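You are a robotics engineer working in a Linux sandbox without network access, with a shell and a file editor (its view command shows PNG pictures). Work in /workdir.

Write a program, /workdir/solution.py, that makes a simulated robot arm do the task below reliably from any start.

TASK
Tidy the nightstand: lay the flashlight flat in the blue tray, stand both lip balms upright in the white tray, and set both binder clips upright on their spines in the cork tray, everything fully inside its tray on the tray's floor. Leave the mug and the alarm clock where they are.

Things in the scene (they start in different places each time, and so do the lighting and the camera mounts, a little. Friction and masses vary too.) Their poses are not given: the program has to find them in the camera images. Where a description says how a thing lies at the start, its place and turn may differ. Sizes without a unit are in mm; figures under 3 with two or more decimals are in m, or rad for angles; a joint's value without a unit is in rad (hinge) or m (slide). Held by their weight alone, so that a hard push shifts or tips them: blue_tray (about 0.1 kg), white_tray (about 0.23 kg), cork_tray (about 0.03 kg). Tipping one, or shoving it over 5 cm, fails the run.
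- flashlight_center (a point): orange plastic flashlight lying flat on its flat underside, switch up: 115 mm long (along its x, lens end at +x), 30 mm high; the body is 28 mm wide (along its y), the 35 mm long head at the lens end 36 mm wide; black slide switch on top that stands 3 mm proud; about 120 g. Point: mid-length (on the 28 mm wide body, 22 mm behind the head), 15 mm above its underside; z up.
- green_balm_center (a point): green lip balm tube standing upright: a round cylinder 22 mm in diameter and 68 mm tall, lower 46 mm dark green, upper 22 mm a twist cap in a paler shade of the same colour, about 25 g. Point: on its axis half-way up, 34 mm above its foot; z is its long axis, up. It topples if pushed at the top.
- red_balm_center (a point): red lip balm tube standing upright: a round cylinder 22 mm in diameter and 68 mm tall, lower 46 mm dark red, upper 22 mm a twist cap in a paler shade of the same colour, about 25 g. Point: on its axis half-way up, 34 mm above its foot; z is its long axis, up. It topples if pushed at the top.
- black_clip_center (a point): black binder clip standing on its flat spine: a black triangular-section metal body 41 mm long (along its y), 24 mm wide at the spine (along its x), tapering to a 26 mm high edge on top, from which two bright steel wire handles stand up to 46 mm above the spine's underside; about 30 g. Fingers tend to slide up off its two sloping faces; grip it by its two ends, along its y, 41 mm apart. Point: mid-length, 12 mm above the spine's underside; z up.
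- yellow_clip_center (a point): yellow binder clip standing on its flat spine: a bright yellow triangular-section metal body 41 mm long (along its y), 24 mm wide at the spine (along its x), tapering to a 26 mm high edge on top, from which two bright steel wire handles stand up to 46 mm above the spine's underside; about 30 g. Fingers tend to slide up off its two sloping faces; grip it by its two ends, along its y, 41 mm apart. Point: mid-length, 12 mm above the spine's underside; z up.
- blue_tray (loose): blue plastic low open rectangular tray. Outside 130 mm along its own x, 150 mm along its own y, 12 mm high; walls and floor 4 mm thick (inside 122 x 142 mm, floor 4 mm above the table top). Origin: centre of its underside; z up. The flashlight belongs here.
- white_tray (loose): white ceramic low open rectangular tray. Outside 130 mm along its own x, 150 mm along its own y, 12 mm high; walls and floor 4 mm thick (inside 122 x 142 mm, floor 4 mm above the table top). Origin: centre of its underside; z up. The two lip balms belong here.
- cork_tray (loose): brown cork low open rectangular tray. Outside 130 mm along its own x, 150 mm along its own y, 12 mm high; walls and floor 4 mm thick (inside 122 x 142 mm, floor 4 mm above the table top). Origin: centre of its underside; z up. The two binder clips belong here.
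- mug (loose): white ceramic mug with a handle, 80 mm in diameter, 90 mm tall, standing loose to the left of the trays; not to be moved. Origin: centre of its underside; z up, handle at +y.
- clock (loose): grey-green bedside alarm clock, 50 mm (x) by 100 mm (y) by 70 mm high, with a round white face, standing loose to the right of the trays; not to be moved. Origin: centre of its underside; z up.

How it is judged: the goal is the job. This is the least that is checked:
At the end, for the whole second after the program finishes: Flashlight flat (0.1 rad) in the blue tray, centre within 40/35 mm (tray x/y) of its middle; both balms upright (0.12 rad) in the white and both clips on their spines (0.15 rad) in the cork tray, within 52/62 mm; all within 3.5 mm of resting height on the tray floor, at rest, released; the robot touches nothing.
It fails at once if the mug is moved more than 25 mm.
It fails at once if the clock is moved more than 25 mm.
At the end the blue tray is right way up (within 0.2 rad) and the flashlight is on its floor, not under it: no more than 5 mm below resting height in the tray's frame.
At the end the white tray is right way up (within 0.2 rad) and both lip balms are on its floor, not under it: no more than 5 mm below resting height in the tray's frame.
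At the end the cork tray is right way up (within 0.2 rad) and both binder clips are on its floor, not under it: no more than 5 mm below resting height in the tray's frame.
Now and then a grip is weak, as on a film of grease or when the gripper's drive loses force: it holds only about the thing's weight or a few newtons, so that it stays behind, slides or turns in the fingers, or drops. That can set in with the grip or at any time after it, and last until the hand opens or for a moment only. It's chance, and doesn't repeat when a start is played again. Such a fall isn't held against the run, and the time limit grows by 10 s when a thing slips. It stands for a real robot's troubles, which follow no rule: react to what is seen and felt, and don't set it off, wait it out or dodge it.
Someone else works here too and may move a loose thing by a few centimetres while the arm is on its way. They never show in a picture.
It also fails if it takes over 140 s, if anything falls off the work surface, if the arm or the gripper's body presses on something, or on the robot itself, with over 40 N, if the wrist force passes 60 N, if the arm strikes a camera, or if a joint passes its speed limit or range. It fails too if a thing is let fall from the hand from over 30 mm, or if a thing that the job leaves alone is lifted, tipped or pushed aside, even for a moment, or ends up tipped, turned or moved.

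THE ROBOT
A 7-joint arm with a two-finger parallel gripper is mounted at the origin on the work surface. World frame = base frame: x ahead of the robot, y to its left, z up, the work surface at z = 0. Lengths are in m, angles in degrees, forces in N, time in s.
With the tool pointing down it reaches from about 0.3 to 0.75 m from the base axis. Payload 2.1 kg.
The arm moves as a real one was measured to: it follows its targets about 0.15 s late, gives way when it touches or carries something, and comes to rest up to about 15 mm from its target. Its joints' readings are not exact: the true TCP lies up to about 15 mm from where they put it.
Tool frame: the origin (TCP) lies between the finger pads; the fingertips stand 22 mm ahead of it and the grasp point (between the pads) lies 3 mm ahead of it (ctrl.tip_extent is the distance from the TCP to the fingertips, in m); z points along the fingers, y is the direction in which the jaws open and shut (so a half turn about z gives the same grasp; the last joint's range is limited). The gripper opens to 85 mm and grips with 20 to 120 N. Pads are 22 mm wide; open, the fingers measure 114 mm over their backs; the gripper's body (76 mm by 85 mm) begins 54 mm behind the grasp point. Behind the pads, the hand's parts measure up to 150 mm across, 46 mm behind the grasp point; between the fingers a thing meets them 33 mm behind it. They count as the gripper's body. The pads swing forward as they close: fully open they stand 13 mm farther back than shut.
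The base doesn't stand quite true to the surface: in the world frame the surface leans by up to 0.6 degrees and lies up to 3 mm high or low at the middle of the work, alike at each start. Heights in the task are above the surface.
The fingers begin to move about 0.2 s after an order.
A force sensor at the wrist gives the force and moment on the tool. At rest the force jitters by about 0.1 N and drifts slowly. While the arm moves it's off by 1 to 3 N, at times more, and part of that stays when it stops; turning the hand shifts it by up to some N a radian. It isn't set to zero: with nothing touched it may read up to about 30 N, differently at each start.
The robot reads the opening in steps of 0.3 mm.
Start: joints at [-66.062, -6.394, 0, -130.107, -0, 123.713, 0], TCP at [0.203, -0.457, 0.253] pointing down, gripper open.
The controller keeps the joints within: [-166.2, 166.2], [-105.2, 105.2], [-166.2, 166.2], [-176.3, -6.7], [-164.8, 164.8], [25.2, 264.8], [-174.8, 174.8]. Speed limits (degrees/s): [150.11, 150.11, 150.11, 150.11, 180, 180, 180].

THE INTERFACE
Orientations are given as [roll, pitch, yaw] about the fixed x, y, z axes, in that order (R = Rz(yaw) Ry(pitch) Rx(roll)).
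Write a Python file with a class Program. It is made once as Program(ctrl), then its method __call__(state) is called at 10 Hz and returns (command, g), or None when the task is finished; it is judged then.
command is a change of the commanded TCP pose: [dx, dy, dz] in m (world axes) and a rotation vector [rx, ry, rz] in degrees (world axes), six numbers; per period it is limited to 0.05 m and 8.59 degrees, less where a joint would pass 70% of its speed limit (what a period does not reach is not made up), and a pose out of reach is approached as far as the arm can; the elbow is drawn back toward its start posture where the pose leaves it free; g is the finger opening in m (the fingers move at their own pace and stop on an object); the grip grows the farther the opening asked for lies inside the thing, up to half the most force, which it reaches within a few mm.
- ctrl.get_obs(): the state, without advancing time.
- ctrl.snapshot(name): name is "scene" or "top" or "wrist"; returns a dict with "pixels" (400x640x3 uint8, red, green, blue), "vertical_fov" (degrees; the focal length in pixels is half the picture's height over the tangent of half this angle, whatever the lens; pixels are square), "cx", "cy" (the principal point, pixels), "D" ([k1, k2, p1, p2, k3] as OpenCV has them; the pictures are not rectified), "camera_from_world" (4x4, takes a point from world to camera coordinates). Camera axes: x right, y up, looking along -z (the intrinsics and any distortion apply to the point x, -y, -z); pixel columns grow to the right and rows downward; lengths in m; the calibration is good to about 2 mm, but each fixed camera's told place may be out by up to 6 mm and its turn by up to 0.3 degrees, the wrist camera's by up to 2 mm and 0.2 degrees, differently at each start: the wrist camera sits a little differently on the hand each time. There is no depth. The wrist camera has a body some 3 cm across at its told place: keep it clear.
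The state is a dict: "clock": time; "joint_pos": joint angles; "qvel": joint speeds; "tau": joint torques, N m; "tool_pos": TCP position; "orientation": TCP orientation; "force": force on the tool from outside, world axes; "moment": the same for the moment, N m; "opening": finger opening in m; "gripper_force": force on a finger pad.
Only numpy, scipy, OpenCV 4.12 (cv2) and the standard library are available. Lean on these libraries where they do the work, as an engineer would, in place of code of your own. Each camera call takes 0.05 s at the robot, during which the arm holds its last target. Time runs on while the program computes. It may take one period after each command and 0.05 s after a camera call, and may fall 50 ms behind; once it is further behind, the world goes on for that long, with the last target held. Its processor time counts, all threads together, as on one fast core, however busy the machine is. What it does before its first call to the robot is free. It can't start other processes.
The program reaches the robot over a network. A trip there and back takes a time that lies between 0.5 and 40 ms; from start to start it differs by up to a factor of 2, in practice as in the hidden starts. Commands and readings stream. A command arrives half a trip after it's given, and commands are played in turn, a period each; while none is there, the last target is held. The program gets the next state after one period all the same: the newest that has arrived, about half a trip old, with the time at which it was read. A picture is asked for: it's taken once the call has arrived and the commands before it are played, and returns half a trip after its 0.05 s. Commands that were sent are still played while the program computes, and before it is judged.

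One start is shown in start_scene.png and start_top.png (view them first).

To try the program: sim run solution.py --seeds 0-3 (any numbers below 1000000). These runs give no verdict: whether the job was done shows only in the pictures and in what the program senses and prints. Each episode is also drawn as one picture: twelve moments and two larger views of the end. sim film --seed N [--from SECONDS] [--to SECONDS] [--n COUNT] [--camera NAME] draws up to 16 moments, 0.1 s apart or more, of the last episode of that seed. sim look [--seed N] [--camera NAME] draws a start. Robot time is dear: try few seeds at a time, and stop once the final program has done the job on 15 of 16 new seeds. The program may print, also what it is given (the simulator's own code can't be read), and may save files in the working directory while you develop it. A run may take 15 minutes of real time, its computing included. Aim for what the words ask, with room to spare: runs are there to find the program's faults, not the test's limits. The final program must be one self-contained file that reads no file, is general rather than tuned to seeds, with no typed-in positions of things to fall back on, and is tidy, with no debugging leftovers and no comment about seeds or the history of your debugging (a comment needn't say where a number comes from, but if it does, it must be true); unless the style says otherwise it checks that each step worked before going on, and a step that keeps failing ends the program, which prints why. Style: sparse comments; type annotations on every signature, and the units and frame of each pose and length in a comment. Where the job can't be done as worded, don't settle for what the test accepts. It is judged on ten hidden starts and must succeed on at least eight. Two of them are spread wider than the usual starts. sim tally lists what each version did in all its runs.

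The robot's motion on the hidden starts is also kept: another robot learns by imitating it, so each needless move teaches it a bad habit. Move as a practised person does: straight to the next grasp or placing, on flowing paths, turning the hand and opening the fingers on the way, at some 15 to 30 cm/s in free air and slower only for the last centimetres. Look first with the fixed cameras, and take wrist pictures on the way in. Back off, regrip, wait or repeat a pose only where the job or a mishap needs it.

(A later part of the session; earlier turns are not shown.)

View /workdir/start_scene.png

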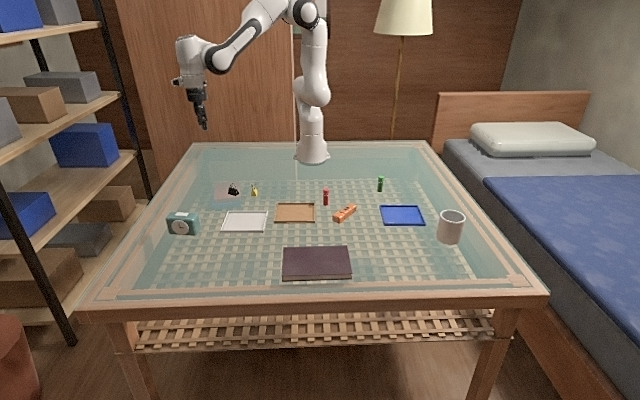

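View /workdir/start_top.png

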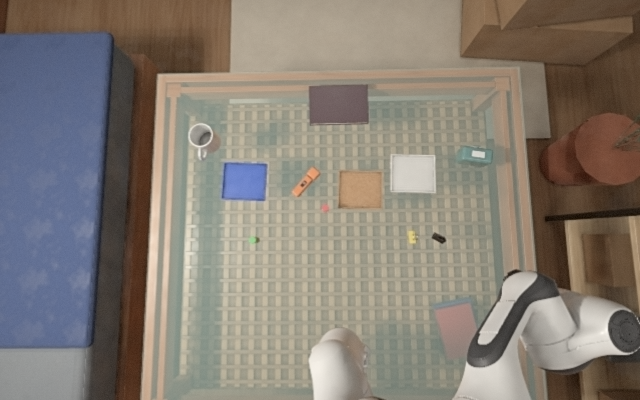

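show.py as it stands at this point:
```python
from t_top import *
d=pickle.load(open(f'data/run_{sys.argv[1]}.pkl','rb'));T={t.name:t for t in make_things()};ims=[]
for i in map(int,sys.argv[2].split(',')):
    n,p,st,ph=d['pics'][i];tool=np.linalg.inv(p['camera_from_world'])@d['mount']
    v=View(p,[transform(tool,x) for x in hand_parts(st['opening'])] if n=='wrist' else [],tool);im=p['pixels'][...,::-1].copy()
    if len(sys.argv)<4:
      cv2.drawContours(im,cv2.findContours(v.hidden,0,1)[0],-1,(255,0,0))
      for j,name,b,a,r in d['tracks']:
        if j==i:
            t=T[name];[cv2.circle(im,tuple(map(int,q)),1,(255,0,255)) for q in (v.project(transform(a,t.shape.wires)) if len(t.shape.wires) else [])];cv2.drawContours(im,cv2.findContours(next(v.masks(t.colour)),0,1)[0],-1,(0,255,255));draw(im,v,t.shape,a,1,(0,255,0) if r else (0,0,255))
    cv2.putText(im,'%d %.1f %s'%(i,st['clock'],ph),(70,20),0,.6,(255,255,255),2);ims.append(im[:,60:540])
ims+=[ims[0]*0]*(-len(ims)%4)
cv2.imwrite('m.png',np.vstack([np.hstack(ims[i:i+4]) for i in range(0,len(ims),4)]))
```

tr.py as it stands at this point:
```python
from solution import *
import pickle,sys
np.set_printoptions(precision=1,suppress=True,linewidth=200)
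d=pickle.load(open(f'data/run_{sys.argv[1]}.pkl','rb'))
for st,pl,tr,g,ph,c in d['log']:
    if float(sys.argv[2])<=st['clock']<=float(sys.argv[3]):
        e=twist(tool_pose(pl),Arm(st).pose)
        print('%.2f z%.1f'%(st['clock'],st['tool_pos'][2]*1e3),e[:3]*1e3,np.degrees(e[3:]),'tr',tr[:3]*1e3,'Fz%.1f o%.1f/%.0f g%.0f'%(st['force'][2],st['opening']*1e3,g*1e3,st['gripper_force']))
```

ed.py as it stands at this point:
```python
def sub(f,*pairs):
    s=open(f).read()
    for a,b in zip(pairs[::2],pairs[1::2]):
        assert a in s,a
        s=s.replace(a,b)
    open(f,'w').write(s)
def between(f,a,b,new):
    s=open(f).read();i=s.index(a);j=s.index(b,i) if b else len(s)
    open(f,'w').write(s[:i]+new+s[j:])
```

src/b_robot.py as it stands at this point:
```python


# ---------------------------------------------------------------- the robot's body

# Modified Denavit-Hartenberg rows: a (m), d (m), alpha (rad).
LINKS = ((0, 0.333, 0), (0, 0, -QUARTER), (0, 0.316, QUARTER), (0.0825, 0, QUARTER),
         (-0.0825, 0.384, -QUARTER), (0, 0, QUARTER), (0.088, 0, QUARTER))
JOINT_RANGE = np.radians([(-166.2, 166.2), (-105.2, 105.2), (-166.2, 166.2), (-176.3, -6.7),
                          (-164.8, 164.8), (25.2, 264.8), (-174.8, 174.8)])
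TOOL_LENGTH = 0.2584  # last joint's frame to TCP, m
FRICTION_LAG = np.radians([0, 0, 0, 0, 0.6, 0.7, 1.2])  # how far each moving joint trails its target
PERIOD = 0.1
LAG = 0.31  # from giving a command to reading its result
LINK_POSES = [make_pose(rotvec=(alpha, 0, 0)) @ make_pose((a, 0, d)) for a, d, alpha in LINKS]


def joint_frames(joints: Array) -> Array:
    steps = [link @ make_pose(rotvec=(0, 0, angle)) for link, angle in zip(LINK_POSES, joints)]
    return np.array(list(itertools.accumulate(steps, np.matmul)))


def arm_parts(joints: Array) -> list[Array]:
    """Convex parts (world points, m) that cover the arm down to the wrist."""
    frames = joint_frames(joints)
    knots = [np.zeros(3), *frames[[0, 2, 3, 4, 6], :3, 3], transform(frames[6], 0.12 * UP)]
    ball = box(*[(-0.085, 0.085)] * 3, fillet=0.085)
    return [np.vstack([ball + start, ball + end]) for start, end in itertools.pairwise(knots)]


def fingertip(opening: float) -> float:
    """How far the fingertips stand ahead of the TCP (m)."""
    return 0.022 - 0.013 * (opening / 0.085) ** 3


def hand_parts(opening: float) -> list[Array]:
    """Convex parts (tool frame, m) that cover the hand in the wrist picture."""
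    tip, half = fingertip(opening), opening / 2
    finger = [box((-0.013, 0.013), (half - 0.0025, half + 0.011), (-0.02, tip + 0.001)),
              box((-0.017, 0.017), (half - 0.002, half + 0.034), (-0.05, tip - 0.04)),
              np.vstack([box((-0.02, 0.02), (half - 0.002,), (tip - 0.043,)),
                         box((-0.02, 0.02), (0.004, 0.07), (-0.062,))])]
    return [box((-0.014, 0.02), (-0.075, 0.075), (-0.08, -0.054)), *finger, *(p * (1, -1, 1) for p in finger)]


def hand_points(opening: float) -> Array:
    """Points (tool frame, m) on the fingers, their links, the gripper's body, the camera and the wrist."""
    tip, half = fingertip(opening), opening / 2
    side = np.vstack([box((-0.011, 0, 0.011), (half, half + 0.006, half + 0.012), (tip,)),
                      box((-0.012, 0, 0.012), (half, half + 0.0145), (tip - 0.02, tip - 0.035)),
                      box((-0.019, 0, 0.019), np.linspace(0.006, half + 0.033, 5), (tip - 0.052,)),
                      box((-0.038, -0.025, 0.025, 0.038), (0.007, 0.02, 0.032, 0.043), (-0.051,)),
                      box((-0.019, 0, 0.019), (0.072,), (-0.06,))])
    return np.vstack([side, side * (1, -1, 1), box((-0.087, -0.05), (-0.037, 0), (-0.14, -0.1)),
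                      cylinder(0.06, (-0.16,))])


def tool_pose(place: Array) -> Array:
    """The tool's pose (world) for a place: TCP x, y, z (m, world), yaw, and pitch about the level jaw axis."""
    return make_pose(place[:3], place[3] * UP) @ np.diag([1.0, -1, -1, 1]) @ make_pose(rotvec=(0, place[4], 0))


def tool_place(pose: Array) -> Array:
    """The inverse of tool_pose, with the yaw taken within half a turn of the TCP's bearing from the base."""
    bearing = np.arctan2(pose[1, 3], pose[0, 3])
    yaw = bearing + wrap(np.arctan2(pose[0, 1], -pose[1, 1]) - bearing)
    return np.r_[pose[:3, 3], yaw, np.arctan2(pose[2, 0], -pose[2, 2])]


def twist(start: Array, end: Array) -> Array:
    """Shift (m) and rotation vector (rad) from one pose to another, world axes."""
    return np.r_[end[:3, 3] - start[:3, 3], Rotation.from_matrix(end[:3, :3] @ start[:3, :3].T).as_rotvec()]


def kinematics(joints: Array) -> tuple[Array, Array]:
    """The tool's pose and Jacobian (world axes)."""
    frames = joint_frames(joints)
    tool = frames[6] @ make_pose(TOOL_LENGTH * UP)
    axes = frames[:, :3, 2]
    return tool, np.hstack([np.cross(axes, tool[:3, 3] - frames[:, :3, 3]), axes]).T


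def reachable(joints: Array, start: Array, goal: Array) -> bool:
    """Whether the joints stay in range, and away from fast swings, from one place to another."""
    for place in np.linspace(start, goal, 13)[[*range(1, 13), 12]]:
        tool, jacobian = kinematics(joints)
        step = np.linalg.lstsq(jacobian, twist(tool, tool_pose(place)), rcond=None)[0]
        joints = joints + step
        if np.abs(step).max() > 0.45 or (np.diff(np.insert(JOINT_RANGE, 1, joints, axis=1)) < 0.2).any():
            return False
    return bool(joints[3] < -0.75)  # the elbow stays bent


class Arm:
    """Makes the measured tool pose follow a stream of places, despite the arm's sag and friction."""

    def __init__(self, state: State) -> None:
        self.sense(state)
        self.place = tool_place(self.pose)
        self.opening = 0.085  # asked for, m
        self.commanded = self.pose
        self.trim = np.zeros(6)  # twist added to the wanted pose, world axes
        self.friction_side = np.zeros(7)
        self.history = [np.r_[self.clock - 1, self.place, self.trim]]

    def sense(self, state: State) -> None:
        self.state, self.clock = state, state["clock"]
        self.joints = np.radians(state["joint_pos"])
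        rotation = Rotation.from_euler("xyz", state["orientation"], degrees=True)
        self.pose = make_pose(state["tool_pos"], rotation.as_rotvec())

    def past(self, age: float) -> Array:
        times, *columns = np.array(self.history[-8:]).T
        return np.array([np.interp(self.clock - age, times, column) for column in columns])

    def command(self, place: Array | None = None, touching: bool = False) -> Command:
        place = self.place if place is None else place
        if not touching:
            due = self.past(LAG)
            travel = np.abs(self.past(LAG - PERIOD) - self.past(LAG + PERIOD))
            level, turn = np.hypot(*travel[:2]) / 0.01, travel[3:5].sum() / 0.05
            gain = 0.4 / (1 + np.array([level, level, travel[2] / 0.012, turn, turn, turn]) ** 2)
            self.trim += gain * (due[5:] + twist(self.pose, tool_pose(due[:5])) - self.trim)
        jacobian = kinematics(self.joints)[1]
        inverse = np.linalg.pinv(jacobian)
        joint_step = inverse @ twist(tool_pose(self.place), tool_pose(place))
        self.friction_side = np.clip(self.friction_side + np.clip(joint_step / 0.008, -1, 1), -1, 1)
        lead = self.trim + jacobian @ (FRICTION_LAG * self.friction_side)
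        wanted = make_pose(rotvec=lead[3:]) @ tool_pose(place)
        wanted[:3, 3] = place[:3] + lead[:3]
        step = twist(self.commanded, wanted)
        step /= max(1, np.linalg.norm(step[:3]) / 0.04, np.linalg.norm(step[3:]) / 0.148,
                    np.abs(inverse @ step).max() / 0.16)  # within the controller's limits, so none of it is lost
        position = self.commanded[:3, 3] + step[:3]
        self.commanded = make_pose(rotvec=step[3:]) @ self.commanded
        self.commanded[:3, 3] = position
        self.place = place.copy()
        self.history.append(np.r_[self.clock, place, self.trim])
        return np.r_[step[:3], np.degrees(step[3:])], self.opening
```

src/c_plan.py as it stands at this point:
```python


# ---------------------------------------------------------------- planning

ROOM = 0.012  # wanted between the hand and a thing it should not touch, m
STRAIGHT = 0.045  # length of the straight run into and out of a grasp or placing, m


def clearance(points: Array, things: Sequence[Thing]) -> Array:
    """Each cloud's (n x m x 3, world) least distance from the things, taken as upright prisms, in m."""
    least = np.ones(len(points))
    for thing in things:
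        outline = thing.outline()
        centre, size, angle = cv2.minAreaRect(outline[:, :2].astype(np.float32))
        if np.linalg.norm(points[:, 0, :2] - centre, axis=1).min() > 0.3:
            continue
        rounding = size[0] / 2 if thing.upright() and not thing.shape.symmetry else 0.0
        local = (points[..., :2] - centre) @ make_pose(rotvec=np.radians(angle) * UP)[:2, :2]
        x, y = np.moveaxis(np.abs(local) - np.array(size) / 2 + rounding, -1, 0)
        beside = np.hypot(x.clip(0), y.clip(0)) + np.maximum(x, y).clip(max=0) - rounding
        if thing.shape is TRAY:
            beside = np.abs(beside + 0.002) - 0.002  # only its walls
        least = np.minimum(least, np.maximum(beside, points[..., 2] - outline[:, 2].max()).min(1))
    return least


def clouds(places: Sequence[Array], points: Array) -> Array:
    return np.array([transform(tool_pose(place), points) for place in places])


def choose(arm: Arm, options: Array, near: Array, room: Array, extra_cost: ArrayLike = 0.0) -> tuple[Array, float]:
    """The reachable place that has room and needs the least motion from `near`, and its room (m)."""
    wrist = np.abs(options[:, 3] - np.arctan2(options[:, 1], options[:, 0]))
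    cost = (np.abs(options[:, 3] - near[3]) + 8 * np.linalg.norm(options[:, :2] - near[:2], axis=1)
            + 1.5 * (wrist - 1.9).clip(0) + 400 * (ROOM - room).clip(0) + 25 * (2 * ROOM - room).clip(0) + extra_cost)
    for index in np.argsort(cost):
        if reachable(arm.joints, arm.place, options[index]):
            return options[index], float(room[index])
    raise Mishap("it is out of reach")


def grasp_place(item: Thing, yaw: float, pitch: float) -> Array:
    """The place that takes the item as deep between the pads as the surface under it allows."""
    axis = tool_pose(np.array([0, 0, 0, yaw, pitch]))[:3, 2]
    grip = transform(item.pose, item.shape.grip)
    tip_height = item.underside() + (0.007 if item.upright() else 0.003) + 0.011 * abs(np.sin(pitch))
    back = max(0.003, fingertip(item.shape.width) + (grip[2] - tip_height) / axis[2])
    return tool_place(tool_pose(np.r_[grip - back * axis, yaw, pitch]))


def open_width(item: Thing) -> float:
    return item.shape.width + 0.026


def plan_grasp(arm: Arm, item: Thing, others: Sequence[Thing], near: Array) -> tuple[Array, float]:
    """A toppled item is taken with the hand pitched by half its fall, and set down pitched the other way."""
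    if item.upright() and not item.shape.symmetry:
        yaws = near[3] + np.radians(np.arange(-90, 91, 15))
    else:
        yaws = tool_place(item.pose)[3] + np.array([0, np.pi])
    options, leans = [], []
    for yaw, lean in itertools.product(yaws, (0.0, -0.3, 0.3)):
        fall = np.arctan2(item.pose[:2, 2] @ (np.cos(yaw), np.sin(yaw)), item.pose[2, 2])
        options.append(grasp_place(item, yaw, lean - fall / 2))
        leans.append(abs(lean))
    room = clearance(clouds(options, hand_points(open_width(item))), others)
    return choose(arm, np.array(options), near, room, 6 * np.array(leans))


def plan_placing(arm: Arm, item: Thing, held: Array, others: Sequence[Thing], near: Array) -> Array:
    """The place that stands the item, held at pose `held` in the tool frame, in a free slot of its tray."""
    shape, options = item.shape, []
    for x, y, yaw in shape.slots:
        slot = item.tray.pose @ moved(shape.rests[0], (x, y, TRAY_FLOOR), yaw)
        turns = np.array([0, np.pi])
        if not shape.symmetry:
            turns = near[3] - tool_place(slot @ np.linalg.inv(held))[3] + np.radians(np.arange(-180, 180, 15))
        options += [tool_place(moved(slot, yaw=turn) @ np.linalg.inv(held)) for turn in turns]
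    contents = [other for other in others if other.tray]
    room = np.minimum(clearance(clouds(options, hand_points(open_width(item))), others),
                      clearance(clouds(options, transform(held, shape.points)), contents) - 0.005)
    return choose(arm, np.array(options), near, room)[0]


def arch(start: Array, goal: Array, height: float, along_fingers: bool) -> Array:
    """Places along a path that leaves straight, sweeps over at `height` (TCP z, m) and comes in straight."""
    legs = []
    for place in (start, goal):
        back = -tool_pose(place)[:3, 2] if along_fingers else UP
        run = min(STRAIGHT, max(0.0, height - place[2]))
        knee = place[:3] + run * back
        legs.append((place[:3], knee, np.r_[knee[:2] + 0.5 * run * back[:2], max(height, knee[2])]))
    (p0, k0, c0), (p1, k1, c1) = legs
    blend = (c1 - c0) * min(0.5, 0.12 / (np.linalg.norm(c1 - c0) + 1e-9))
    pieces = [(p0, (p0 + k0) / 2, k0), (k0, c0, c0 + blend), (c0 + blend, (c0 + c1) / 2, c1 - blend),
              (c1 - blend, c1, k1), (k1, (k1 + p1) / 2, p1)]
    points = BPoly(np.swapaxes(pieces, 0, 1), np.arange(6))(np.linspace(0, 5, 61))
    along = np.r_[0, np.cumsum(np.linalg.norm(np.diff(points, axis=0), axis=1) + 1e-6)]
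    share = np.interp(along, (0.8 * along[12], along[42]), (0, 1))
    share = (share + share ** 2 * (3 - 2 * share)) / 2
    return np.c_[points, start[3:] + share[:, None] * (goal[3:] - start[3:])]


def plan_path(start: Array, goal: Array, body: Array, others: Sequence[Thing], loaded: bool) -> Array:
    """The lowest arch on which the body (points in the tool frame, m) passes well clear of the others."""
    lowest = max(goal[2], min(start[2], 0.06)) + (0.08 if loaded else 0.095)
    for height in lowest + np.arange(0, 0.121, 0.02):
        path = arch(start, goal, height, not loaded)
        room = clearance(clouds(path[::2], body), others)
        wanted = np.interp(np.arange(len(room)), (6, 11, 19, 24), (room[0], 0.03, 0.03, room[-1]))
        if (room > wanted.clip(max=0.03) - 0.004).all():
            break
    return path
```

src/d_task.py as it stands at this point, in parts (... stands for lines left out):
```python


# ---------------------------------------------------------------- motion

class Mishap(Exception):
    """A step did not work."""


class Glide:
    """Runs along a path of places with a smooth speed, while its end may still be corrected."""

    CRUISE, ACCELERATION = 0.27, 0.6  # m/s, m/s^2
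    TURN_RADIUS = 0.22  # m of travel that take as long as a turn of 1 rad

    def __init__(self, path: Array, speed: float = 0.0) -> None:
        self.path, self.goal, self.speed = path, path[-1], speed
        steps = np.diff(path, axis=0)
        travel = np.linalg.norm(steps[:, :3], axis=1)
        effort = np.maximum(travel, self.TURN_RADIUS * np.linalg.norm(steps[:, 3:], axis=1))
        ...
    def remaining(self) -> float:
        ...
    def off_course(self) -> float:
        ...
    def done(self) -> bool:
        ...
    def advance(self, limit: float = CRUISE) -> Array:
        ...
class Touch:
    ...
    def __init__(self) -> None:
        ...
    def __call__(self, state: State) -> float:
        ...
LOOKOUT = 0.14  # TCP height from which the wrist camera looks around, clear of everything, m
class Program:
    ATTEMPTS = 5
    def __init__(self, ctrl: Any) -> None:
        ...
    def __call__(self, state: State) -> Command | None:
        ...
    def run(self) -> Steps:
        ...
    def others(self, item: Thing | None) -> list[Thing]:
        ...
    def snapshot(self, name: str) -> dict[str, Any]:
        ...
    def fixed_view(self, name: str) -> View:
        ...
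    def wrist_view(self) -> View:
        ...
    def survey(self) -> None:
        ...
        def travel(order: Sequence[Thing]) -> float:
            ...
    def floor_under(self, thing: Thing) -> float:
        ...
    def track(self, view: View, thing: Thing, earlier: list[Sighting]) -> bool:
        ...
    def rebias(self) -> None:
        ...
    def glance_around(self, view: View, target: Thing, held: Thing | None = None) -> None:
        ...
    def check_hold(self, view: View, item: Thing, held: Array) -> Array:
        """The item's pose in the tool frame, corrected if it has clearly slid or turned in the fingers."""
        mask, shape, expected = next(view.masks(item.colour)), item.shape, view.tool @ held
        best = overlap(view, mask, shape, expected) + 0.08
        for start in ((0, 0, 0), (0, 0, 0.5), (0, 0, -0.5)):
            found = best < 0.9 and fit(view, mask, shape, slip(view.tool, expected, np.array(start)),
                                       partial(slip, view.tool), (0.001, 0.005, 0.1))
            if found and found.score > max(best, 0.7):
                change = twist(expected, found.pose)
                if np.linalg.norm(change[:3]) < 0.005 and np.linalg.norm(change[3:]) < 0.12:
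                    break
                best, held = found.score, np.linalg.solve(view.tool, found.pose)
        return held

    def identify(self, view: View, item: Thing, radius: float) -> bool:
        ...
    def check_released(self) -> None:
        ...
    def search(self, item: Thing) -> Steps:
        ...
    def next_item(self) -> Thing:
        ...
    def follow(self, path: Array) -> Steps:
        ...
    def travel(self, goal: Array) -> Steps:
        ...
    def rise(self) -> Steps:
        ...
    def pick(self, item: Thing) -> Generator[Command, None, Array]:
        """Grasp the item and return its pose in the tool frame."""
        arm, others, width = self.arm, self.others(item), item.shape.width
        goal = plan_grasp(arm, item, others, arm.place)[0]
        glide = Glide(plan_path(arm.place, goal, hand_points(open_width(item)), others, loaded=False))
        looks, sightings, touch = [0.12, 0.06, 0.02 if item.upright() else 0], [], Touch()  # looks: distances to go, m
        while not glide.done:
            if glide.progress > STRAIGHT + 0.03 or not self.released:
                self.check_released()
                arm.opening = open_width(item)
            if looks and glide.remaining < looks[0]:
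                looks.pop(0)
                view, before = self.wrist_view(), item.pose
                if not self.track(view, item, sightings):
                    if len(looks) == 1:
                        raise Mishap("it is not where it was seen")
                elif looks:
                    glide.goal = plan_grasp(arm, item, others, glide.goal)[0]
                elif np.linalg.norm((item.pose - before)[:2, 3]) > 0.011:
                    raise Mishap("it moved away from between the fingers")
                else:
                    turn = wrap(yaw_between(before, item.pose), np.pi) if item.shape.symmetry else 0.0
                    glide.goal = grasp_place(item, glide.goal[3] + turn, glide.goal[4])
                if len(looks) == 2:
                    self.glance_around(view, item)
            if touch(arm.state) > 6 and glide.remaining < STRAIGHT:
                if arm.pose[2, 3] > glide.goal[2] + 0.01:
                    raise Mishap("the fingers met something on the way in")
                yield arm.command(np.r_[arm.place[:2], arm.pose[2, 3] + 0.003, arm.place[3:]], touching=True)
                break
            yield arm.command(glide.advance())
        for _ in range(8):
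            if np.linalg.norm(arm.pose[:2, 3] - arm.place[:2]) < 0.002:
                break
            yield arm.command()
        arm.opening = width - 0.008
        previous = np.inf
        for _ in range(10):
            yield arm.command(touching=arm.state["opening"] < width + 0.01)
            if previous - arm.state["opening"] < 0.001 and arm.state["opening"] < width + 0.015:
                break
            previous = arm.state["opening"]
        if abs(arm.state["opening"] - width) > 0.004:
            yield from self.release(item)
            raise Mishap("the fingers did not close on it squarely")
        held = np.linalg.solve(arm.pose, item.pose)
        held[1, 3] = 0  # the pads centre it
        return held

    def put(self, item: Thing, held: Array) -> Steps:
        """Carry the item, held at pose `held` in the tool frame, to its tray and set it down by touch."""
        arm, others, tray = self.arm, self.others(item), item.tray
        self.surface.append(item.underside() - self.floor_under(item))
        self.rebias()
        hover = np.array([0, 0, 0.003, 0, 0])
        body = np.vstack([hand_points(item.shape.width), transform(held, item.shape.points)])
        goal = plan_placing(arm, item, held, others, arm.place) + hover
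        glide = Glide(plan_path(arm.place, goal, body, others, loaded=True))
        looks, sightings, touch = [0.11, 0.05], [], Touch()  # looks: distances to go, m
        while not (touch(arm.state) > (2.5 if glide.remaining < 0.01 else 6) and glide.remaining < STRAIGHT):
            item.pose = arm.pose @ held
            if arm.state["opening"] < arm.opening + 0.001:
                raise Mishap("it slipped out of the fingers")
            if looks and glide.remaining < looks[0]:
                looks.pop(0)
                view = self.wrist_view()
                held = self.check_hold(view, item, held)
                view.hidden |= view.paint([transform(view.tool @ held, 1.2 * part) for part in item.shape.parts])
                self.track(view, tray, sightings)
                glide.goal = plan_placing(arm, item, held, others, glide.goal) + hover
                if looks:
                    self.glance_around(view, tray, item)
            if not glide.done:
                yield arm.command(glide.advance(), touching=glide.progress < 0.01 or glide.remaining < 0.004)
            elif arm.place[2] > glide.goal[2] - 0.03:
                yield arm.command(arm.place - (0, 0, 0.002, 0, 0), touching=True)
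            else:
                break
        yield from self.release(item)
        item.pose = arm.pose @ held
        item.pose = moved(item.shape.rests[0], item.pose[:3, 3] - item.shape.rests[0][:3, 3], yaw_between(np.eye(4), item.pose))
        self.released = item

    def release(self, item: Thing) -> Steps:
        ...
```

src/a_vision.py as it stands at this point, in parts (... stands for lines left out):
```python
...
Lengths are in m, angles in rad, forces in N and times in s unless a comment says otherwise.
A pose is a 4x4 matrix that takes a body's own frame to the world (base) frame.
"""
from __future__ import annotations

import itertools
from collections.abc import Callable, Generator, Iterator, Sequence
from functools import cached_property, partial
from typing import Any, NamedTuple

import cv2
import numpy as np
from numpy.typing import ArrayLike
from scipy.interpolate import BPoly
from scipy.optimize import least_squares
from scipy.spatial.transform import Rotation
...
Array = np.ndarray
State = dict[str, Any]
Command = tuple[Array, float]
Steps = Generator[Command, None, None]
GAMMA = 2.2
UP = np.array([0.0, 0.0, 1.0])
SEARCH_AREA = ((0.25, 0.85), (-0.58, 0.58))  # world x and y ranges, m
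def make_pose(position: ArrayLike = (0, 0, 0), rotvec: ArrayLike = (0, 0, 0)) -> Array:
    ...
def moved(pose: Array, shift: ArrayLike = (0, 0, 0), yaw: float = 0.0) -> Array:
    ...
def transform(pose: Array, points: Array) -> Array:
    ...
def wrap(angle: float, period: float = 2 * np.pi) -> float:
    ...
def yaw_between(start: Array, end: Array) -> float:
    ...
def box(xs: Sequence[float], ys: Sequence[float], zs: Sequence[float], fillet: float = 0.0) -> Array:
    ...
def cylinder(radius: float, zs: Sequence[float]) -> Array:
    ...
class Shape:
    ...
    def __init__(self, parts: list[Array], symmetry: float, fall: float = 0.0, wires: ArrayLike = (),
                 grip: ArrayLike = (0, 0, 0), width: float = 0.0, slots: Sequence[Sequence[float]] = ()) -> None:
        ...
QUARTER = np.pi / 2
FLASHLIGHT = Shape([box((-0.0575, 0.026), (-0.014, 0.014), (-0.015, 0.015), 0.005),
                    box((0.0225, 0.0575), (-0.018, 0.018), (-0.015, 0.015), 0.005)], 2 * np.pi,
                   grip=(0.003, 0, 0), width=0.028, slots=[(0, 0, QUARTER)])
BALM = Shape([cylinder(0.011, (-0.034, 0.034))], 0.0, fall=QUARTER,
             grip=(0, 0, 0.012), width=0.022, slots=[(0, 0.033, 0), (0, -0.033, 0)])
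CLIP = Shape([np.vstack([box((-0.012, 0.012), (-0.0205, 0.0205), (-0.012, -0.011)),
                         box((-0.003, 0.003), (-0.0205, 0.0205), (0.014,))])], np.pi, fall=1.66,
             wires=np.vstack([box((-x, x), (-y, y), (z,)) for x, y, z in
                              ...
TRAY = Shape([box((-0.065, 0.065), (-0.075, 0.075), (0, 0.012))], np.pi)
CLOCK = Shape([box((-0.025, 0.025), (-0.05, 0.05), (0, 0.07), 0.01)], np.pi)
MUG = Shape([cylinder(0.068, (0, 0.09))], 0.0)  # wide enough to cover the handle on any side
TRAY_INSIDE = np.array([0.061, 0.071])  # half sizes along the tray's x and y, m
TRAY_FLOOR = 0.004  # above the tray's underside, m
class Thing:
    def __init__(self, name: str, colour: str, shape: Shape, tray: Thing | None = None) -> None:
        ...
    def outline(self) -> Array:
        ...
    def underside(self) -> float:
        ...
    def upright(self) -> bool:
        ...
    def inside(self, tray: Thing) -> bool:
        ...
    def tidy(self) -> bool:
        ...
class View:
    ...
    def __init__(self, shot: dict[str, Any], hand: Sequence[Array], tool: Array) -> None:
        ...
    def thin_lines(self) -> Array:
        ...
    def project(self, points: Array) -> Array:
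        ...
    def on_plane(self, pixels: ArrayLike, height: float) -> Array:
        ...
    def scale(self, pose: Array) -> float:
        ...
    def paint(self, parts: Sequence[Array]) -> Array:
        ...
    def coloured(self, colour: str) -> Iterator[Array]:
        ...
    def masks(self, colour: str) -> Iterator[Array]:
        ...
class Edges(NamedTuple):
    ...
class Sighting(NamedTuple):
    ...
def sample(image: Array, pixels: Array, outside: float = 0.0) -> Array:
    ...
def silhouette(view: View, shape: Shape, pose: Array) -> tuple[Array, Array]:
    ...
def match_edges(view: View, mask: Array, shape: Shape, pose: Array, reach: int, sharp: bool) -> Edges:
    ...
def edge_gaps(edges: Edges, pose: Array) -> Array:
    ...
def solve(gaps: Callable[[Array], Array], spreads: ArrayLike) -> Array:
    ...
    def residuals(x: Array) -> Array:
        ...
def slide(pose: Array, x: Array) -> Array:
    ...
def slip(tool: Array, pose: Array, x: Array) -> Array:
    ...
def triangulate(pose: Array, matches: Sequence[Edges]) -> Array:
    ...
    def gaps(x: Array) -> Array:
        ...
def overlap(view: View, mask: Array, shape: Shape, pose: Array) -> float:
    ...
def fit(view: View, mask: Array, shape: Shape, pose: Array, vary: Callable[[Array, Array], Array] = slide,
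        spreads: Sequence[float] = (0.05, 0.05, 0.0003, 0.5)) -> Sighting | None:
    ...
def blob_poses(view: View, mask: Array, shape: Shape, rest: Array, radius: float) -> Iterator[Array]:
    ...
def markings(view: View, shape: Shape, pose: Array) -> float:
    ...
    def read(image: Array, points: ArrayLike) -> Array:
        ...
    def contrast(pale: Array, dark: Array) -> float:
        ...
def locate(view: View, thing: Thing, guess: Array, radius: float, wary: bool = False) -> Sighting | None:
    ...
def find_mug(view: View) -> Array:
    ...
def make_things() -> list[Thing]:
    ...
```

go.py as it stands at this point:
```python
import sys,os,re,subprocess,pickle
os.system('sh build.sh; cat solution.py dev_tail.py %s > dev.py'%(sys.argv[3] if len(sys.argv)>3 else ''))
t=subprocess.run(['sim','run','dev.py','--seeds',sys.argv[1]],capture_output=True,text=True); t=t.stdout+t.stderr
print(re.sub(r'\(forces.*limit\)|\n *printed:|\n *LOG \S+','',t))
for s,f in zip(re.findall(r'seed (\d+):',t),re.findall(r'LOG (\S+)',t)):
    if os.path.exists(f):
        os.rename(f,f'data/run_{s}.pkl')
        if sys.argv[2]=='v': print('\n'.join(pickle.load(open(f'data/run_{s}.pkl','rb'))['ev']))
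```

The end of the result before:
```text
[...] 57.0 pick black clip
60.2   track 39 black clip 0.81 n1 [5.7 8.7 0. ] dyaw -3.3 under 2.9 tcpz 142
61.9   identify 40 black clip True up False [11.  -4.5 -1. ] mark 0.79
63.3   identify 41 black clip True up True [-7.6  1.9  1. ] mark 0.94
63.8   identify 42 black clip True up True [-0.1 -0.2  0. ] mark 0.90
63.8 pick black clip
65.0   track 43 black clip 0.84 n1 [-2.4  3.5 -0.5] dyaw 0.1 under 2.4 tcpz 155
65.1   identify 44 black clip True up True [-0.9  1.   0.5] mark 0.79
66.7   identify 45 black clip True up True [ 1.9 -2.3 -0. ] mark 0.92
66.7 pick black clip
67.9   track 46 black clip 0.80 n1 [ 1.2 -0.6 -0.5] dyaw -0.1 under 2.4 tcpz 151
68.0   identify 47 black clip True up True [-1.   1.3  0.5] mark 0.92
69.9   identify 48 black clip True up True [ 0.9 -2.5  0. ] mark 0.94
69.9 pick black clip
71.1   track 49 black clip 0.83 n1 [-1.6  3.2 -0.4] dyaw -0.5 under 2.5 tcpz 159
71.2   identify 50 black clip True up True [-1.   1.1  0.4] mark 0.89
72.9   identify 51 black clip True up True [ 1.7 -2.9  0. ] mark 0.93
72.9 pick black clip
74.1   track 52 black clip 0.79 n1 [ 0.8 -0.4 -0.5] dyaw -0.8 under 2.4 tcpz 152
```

```bash
cd /workdir; python3 show.py 11 7,12,14,16,17,24,26,27,36,37,40,41; python3 tr.py 11 5.5 6.7;  python3 tr.py 11 38.6 40; python3 tr.py 11 54.5 55.5
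```

View /workdir/m.png

```text
5.59 z74.4 [ 2.4  3.1 17.6] [ 0.3  0.4 -0. ] tr [ 0.1 -0.8 -1.3] Fz-3.6 o26.8/20 g65
5.69 z69.9 [ 0.3  1.8 19. ] [ 0.3  0.7 -0.1] tr [ 0.6 -1.  -1.5] Fz-4.0 o26.8/20 g65
5.79 z63.1 [-2.6  0.9 16.8] [ 0.4  1.2 -0.3] tr [ 1.8 -1.1 -1.2] Fz-3.8 o26.8/20 g65
5.89 z55.2 [-3.4  0.2 12.7] [ 0.3  1.2 -0.3] tr [ 2.6 -1.  -0.8] Fz-3.6 o26.8/20 g65
5.99 z48.2 [-2.6 -0.1  8.6] [ 0.2  1.1 -0.3] tr [ 2.6 -1.  -0.8] Fz-4.4 o26.8/20 g65
6.09 z43.4 [-1.2 -0.2  5.7] [-0.   0.8 -0.2] tr [ 2.6 -1.  -0.8] Fz-3.6 o26.8/20 g65
6.19 z42.2 [-0.1 -0.4  0.5] [-0.2  0.6 -0.1] tr [ 2.6 -1.  -0.8] Fz0.2 o26.8/54 g66
6.29 z42.2 [ 0.3 -0.6  0.5] [-0.3  0.6 -0.1] tr [ 2.6 -1.  -0.8] Fz1.2 o26.8/54 g66
6.39 z42.3 [ 0.4 -0.6  0.6] [-0.3  0.6 -0.1] tr [ 2.6 -1.  -0.8] Fz1.4 o26.8/54 g66
6.49 z42.2 [ 0.3 -0.9 -5.5] [-0.4  0.7 -0.1] tr [ 2.5 -0.7 -1.1] Fz-2.9 o35.3/54 g0
6.59 z41.8 [ -0.4  -1.8 -17.9] [-0.6  0.8 -0.1] tr [ 2.7 -0.1 -1. ] Fz-2.7 o49.8/54 g0
6.69 z41.8 [ -0.6  -2.2 -36. ] [-0.7  0.9  0.1] tr [ 2.9  0.3 -0.9] Fz-2.8 o53.9/54 g0
38.62 z103.8 [-1.2 -1.2 22.5] [-1.8 -0.4 -0.9] tr [-2.2 -0.7  4.2] Fz-3.0 o18.6/14 g59
38.73 z96.1 [-3.6 -2.9 18. ] [-1.8  0.2 -1.1] tr [-2.2 -0.7  4.2] Fz-3.6 o18.6/14 g59
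38.83 z89.7 [-3.7 -3.2 14. ] [-1.6  0.4 -1. ] tr [-2.2 -0.7  4.2] Fz-3.2 o18.6/14 g59
38.92 z85.4 [-3.  -2.7  9.9] [-1.3  0.4 -0.8] tr [-2.2 -0.7  4.2] Fz-3.5 o18.6/14 g59
39.02 z83.0 [-2.9 -2.4  9.5] [-1.2  0.4 -0.8] tr [-2.2 -0.7  4.2] Fz-3.2 o18.6/14 g59
39.12 z81.5 [-2.9 -2.1 10. ] [-1.2  0.5 -0.8] tr [-2.2 -0.7  4.2] Fz-3.0 o18.6/14 g59
39.23 z80.8 [-3.  -2.  11.3] [-1.2  0.5 -0.8] tr [-2.2 -0.7  4.2] Fz-2.9 o18.6/14 g59
39.33 z79.7 [-3.  -1.8 12.2] [-1.1  0.5 -0.8] tr [-2.2 -0.7  4.2] Fz-2.6 o18.6/14 g59
39.42 z77.8 [-3.1 -1.9  0.5] [-1.1  0.5 -0.8] tr [-2.2 -0.7  4.2] Fz2.2 o18.6/48 g59
39.52 z77.8 [-3.  -2.3  0.5] [-1.3  0.4 -0.8] tr [-2.2 -0.7  4.2] Fz-0.2 o18.6/48 g59
39.62 z78.3 [-3.2 -2.4  1. ] [-1.4  0.7 -0.6] tr [-2.2 -0.7  4.2] Fz-2.9 o18.6/48 g59
39.73 z79.8 [-2.7 -3.2  2.5] [-1.5  1.1 -0.3] tr [-2.2 -0.7  4.2] Fz-2.3 o27.1/48 g0
39.83 z81.0 [-2.4 -8.2 -0.6] [-1.5  1.3 -0.2] tr [-1.3  0.9  2.8] Fz-2.8 o42.0/48 g0
39.92 z81.5 [ -2.9 -16.6  -8.6] [-1.5  1.4 -0.2] tr [-0.6  1.8  1.7] Fz-2.8 o48.1/48 g0
54.57 z154.3 [-46.6  12.   43.2] [-1.7  7.2  7.1] tr [-0.1 -1.  -2. ] Fz-3.3 o19.7/14 g59
54.67 z151.1 [-33.6   9.4  36.9] [-1.1  5.6  6.2] tr [ 4.5 -1.2 -3.1] Fz-2.2 o19.7/48 g59
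54.92 z115.8 [-4.4 -0.  -4.7] [-1.2  5.1  4.3] tr [ 9.6  0.5 -4.1] Fz-5.8 o19.7/48 g59
55.02 z110.3 [ 12.2   7.4 -19.5] [-1.   5.2  3.7] tr [11.5  0.3 -2.6] Fz-4.8 o19.7/48 g59
55.12 z110.4 [ 27.3  13.4 -29.6] [-0.9  3.6  2.6] tr [12.3 -0.1 -1.1] Fz-3.3 o27.8/48 g0
55.22 z112.9 [ 25.9  14.3 -27.1] [ 1.3 -4.   1.6] tr [12.5 -0.4 -0.3] Fz-4.1 o42.7/48 g0
55.32 z120.1 [ 21.5  11.  -19.9] [  3.  -11.6   0.4] tr [12.3 -0.6  0.4] Fz-4.9 o48.1/48 g0
55.42 z134.0 [12.6  5.5 -6. ] [  4.6 -18.4  -0.2] tr [11.3 -1.   1.2] Fz-3.6 o48.1/48 g0
```

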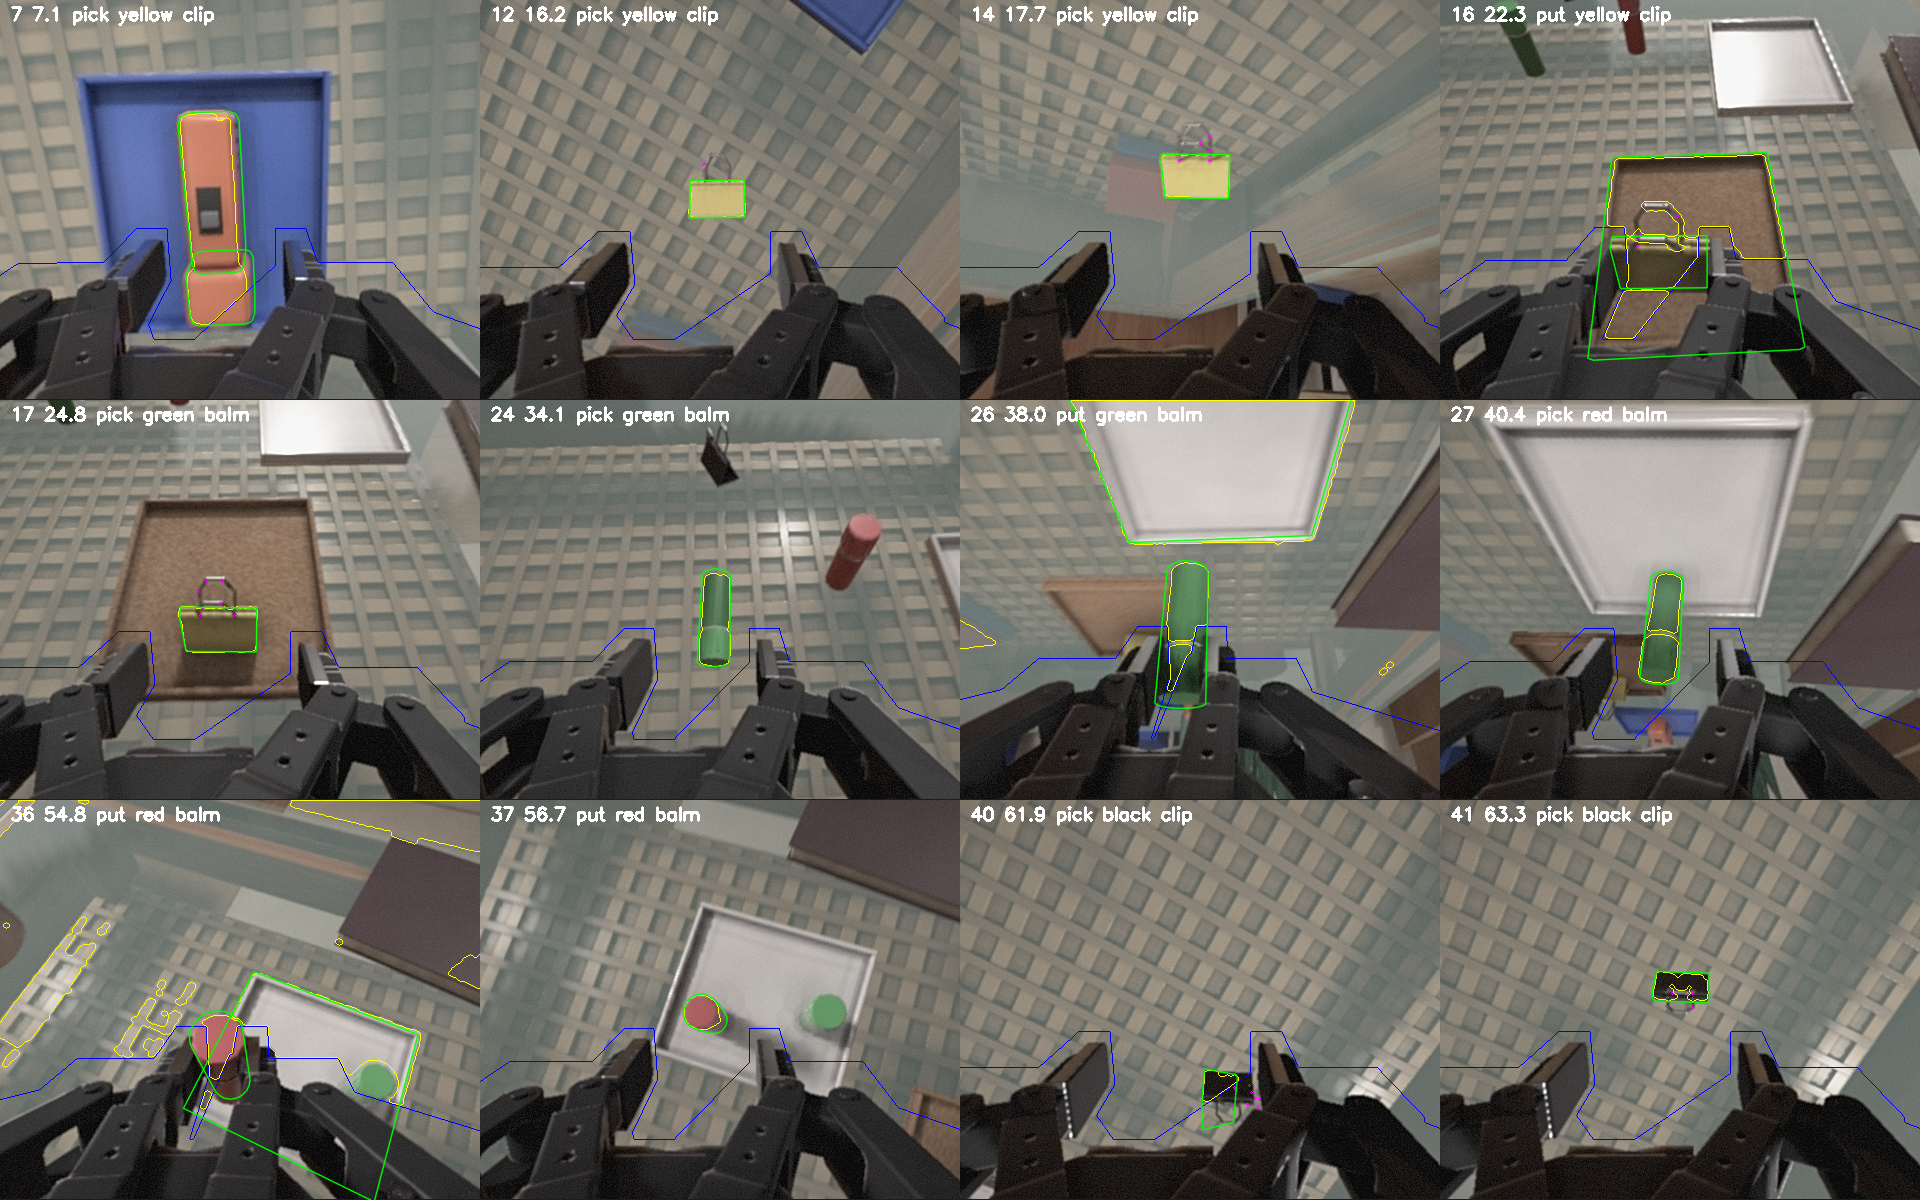

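```bash
cd /workdir; python3 - <<'E'
import pickle,numpy as np
np.set_printoptions(precision=0,suppress=True,linewidth=200)
d=pickle.load(open('data/run_11.pkl','rb'))
for st,pl,*_ in d['log']:
    if min(abs(st['clock']-t) for t in (10.2,20,24.2,35.8,39.6,52.3,53.5,54.2,54.7,60.2,65))<.06: print('%.1f'%st['clock'],st['joint_pos'],pl*[1e3,1e3,1e3,57,57])
Q=np.array([l[0]['joint_pos'] for l in d['log']]);print(Q.min(0),Q.max(0))
E
```

```text
10.2 [ -63.   26.   11. -126.   55.  143.   49.] [ 402. -373.   41. -148.  -34.]
20.0 [ -17.   41.  -12. -103.  -34.  112.  144.] [ 400. -379.   41. -148.   47.]
24.1 [-42.  46.  15. -96.  32. 112.  41.] [ 565. -148.   26.  -90.  -47.]
24.2 [-42.  46.  15. -96.  32. 112.  41.] [ 565. -152.   30.  -90.  -47.]
35.8 [  -6.   19.   -1. -143.   69.  130.   24.] [414.  83.  32. -91. -45.]
39.6 [ 26.  52.  -8. -76. -37. 103. 129.] [674.  85.  77. -91.  44.]
52.3 [  42.   40.  -10. -104.  -35.  114.  144.] [525. 178.  36. -87.  45.]
53.5 [  29.   19.  -11. -114.   -2.  126.  137.] [ 575.  162.  149. -131.   -8.]
54.7 [   3.   18.   18. -124.   96.  180.   78.] [ 654.  132.  114. -161.  -45.]
60.1 [  26.   -2.    4. -145.  -15.  146.   23.] [397. 236. 132.  29.  34.]
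[ -66.  -14.  -19. -165.  -58.   73.   -0.] [ 43.  52.  29. -66. 133. 181. 164.]
```

```bash
cd /workdir; python3 - <<'E'
from ed import *
between('src/b_robot.py','    for place in np.linspace(start, goal, 13)','    return bool(joints[3]','''    for index, share in enumerate(np.clip(np.arange(-1, 14) / 12, 0, 1)):  # the first two catch up with `start`
        tool, jacobian = kinematics(joints)
        step = np.linalg.lstsq(jacobian, twist(tool, tool_pose(start + share * (goal - start))), rcond=None)[0]
        joints = joints + step
        margin = min((joints - JOINT_RANGE[:, 0]).min(), (JOINT_RANGE[:, 1] - joints).min())
        if index > 1 and (np.abs(step).max() > 0.5 or margin < 0.25 * share):
            return False
''')
sub('src/c_plan.py','''    raise Mishap("it is out of reach")
''','''    raise OutOfReach("it is out of reach")
''','''def clearance(''','''class Mishap(Exception):
    """A step did not work."""


class OutOfReach(Mishap):
    pass


def clearance(''')
f='src/d_task.py'
between(f,'class Mishap','class Glide','')
sub('src/a_vision.py','from functools','from contextlib import suppress\nfrom functools')
sub(f,'''                    glide.goal = plan_grasp(arm, item, others, glide.goal)[0]
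''','''                    glide.goal = plan_grasp(arm, item, others, glide.goal)[0]
''','''                glide.goal = plan_placing(arm, item, held, others, glide.goal) + hover
''','''                with suppress(OutOfReach):
                    glide.goal = plan_placing(arm, item, held, others, glide.goal) + hover
''','''        mask, shape, expected = next''','''        if item.shape is CLIP:  # mostly hidden by the pads; it rights itself when let go
            return held
        mask, shape, expected = next''')
E
python3 go.py 2-5 q; cat > summ.py <<'E'
import pickle,sys
for s in sys.argv[1:]:
    print('--',s)
    for e in pickle.load(open(f'data/run_{s}.pkl','rb'))['ev']:
        big=False
        if ' track' in e:
            v=[float(x) for x in e.split('[')[1].split(']')[0].split()]; big=max(map(abs,v))>14
        if big or any(k in e for k in ('held','placed','False','CHANGED','identify','pick')): print(e)
E
python3 summ.py 2 3 4 5
```

```text
seed 2: ran (45.72 s, 1.48 s of it while the program computed)
  peaks : {'wrist_N': 9.12, 'joint_speed': 0.5}; upsets: ['flashlight was moved 19 mm at 1.4 s']
    flashlight: it moved away from between the fingers (attempt 1 of 5).
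    Everything is in its tray.
seed 3: ran (40.98 s, 1.16 s of it while the program computed)
  peaks : {'wrist_N': 9.26, 'joint_speed': 0.47}; upsets: ['flashlight was moved 25 mm at 10.2 s']
    Everything is in its tray.
seed 4: ran (47.11 s, 2.06 s of it while the program computed)
  peaks : {'wrist_N': 7.51, 'joint_speed': 0.41}
    green balm: it slipped out of the fingers (attempt 1 of 5).
    Everything is in its tray.
seed 5: ran (39.17 s, 1.36 s of it while the program computed)
  peaks : {'wrist_N': 8.84, 'joint_speed': 0.5}
    Everything is in its tray.
seed 2 drawn, picture: /workdir/pics/film_26_2.png
seed 3 drawn, picture: /workdir/pics/film_26_3.png
seed 4 drawn, picture: /workdir/pics/film_26_4.png
seed 5 drawn, picture: /workdir/pics/film_26_5.png
4 run

-- 2
0.1 pick yellow clip
3.5   held [-2.1  0.  16.6] open 39.3 F 60 yaw,pitch [-51.1   0. ] room [32.8]
6.8   placed [  0.7 -30.8  15.8] under 5.7 yaw,pitch [-84.1   0.2] room [15.4]
6.8 pick green balm
10.2   held [ 0.   0.  14.2] open 20.3 F 59 yaw,pitch [-84.1   0. ] room [37.6]
12.2   hold 11 0.76 CHANGED [ 1.  -0.   6.7  0.   4.  -0. ]
12.2   track 11 white tray False [0. 0. 0.] dyaw 0.0 under 2.6 tcpz 138
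14.6   placed [ 3.  35.4 37.7] under 6.3 yaw,pitch [-84.1  -3.8] room [25.7]
14.6 pick flashlight
17.5   track 16 flashlight 0.77 n3 [-29.3  -6.3  -2.2] dyaw -172.1 under 1.1 tcpz 65
18.8   identify 17 flashlight True up True [29.4  5.2  1.5] mark 0.90
19.1   identify 18 flashlight True up True [ 0.6 -0.4 -0. ] mark 0.80
19.1 pick flashlight
21.5   held [ 1.4  0.  14.7] open 27.1 F 60 yaw,pitch [10.3  0. ] room [67.7]
23.7   track 22 blue tray False [0. 0. 0.] dyaw 0.0 under 2.8 tcpz 119
26.1   placed [ 2.2 -2.8 16.3] under 4.1 yaw,pitch [96.8  0.1] room [20.]
26.1 pick red balm
29.4   held [-1.2  0.  14.4] open 20.3 F 59 yaw,pitch [96.8  0. ] room [66.6]
33.0   hold 29 0.77 CHANGED [ 6.5 -0.   8.5 -0.  -0.9 -0. ]
35.5   placed [  2.3 -31.2  29.6] under 2.6 yaw,pitch [81.8  0.8] room [20.]
35.5 pick black clip
39.4   held [-2.5  0.  17.1] open 39.3 F 61 yaw,pitch [-1.6  0. ] room [8.4]
42.9   placed [ 1.6 31.  16.8] under 7.0 yaw,pitch [-85.2   0.2] room [15.4]
-- 3
0.2 pick green balm
4.1   held [-2.2  0.  14.2] open 20.3 F 59 yaw,pitch [-66.1   0. ] room [33.5]
5.6   hold 6 0.73 CHANGED [ 2.2 -0.   6.5 -0.   3.2  0. ]
7.9   placed [  0.  -30.6  31.1] under 0.5 yaw,pitch [-66.1  -2.9] room [18.8]
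7.9 pick yellow clip
11.3   held [-3.3  0.  16.2] open 39.3 F 60 yaw,pitch [-21.1   0. ] room [81.3]
15.2   placed [-24.4  -2.6  18. ] under 6.3 yaw,pitch [7.1 0.3] room [25.5]
15.2 pick flashlight
16.8   track 14 flashlight 0.86 n1 [-4.6 20.2  0. ] dyaw 0.5 under 4.4 tcpz 127
19.1   held [-3.3  0.  13. ] open 27.1 F 60 yaw,pitch [90.3  0. ] room [30.2]
22.6   placed [ 1.6  1.8 18.2] under 9.2 yaw,pitch [91.9 -0.2] room [20.5]
22.6 pick black clip
26.4   held [ 1.6  0.  16.3] open 39.3 F 60 yaw,pitch [153.8   0. ] room [41.3]
30.7   placed [25.   3.5 20.1] under 9.9 yaw,pitch [ 6.6 -0.3] room [22.]
30.7 pick red balm
33.9   held [-2.9  0.  15. ] open 20.3 F 59 yaw,pitch [6.6 0. ] room [49.5]
35.9   hold 29 0.76 CHANGED [ 3.8  0.   6.2 -0.   3.8  0. ]
38.3   placed [-1.1 34.4 35.2] under 4.9 yaw,pitch [ 6.6 -3.5] room [16.]
-- 4
0.2 pick red balm
3.8   held [-2.5  0.  13.5] open 20.7 F 59 yaw,pitch [-66.1   0. ] room [53.9]
6.8   placed [-0.6 32.5 36.4] under 0.3 yaw,pitch [-66.1   0.2] room [20.1]
6.8 pick flashlight
10.2   held [-4.8  0.  14.1] open 27.1 F 61 yaw,pitch [-2.5  0. ] room [30.7]
14.7   placed [ 0.6 -0.1 16.5] under 1.7 yaw,pitch [91.1  0. ] room [19.2]
14.7 pick yellow clip
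18.2   held [-1.8  0.  15.1] open 39.3 F 60 yaw,pitch [84.6  0. ] room [50.7]
22.3   placed [ 0.1 32.  14.9] under 4.6 yaw,pitch [87.8 -0.1] room [15.3]
22.3 pick black clip
25.5   held [ 1.8  0.  15.5] open 39.3 F 60 yaw,pitch [138.8   0. ] room [29.7]
28.6   placed [ -2.1 -29.3  16.6] under 6.6 yaw,pitch [87.7 -0.1] room [15.4]
28.6 pick green balm
29.9   track 26 green balm False [0. 0. 0.] dyaw 0.0 under -1.2 tcpz 141
32.0   held [-1.   0.  15.3] open 20.3 F 59 yaw,pitch [87.7  0. ] room [46.6]
32.8   identify 29 green balm True up True [  5.8  19.9 -79. ] mark 0.80
33.3   identify 30 green balm False up True [0. 0. 0.] mark 0.80
33.5   identify 31 green balm True up False [  28.4 -186.7  -23. ] mark 0.49
35.0   identify 32 green balm False up False [0. 0. 0.] mark -0.10
35.2   identify 33 green balm False up False [0. 0. 0.] mark -0.16
35.4   identify 34 green balm True up True [-43.4 174.5  23. ] mark 0.80
37.1   identify 35 green balm True up True [ 9.1 -0.4  0. ] mark 0.80
37.4   identify 36 green balm True up True [-0.1  0.2  0. ] mark 0.80
37.4 pick green balm
39.9   held [-1.  0. 16.] open 20.3 F 58 yaw,pitch [85.8  0. ] room [48.8]
44.4   placed [  3.5 -32.7  40.3] under 11.6 yaw,pitch [70.8  0.1] room [24.]
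-- 5
0.2 pick black clip
3.4   held [-2.6  0.  15.2] open 39.3 F 60 yaw,pitch [-50.3   0. ] room [1000.]
7.0   placed [-25.9  -2.2  17.3] under 6.9 yaw,pitch [0.4 0.3] room [25.3]
7.0 pick green balm
10.7   held [-1.8  0.  14.5] open 20.3 F 59 yaw,pitch [0.4 0. ] room [10.6]
12.1   hold 11 0.71 CHANGED [ 2.8  0.   5.8 -0.   4.7  0. ]
14.3   placed [  4.  -34.   36.9] under 5.6 yaw,pitch [ 0.4 -4.7] room [24.7]
14.3 pick flashlight
18.7   held [-4.5  0.  13.3] open 27.1 F 60 yaw,pitch [69.5  0. ] room [78.]
22.1   placed [ 0.2  1.  19.1] under 6.8 yaw,pitch [95.8 -0.2] room [21.5]
22.1 pick red balm
22.7   identify 19 flashlight True up True [-0.1 -0.   1.7] mark -0.42
25.6   held [-0.9  0.  14. ] open 20.3 F 59 yaw,pitch [95.8  0. ] room [51.4]
29.0   placed [ 0.6 34.5 37.9] under 8.4 yaw,pitch [95.8  0.1] room [20.9]
29.0 pick yellow clip
32.6   held [-0.1  0.  16.1] open 39.3 F 61 yaw,pitch [107.   0.] room [125.5]
36.4   placed [27.   2.8 19.9] under 12.9 yaw,pitch [-0.3  0.1] room [22.6]
```

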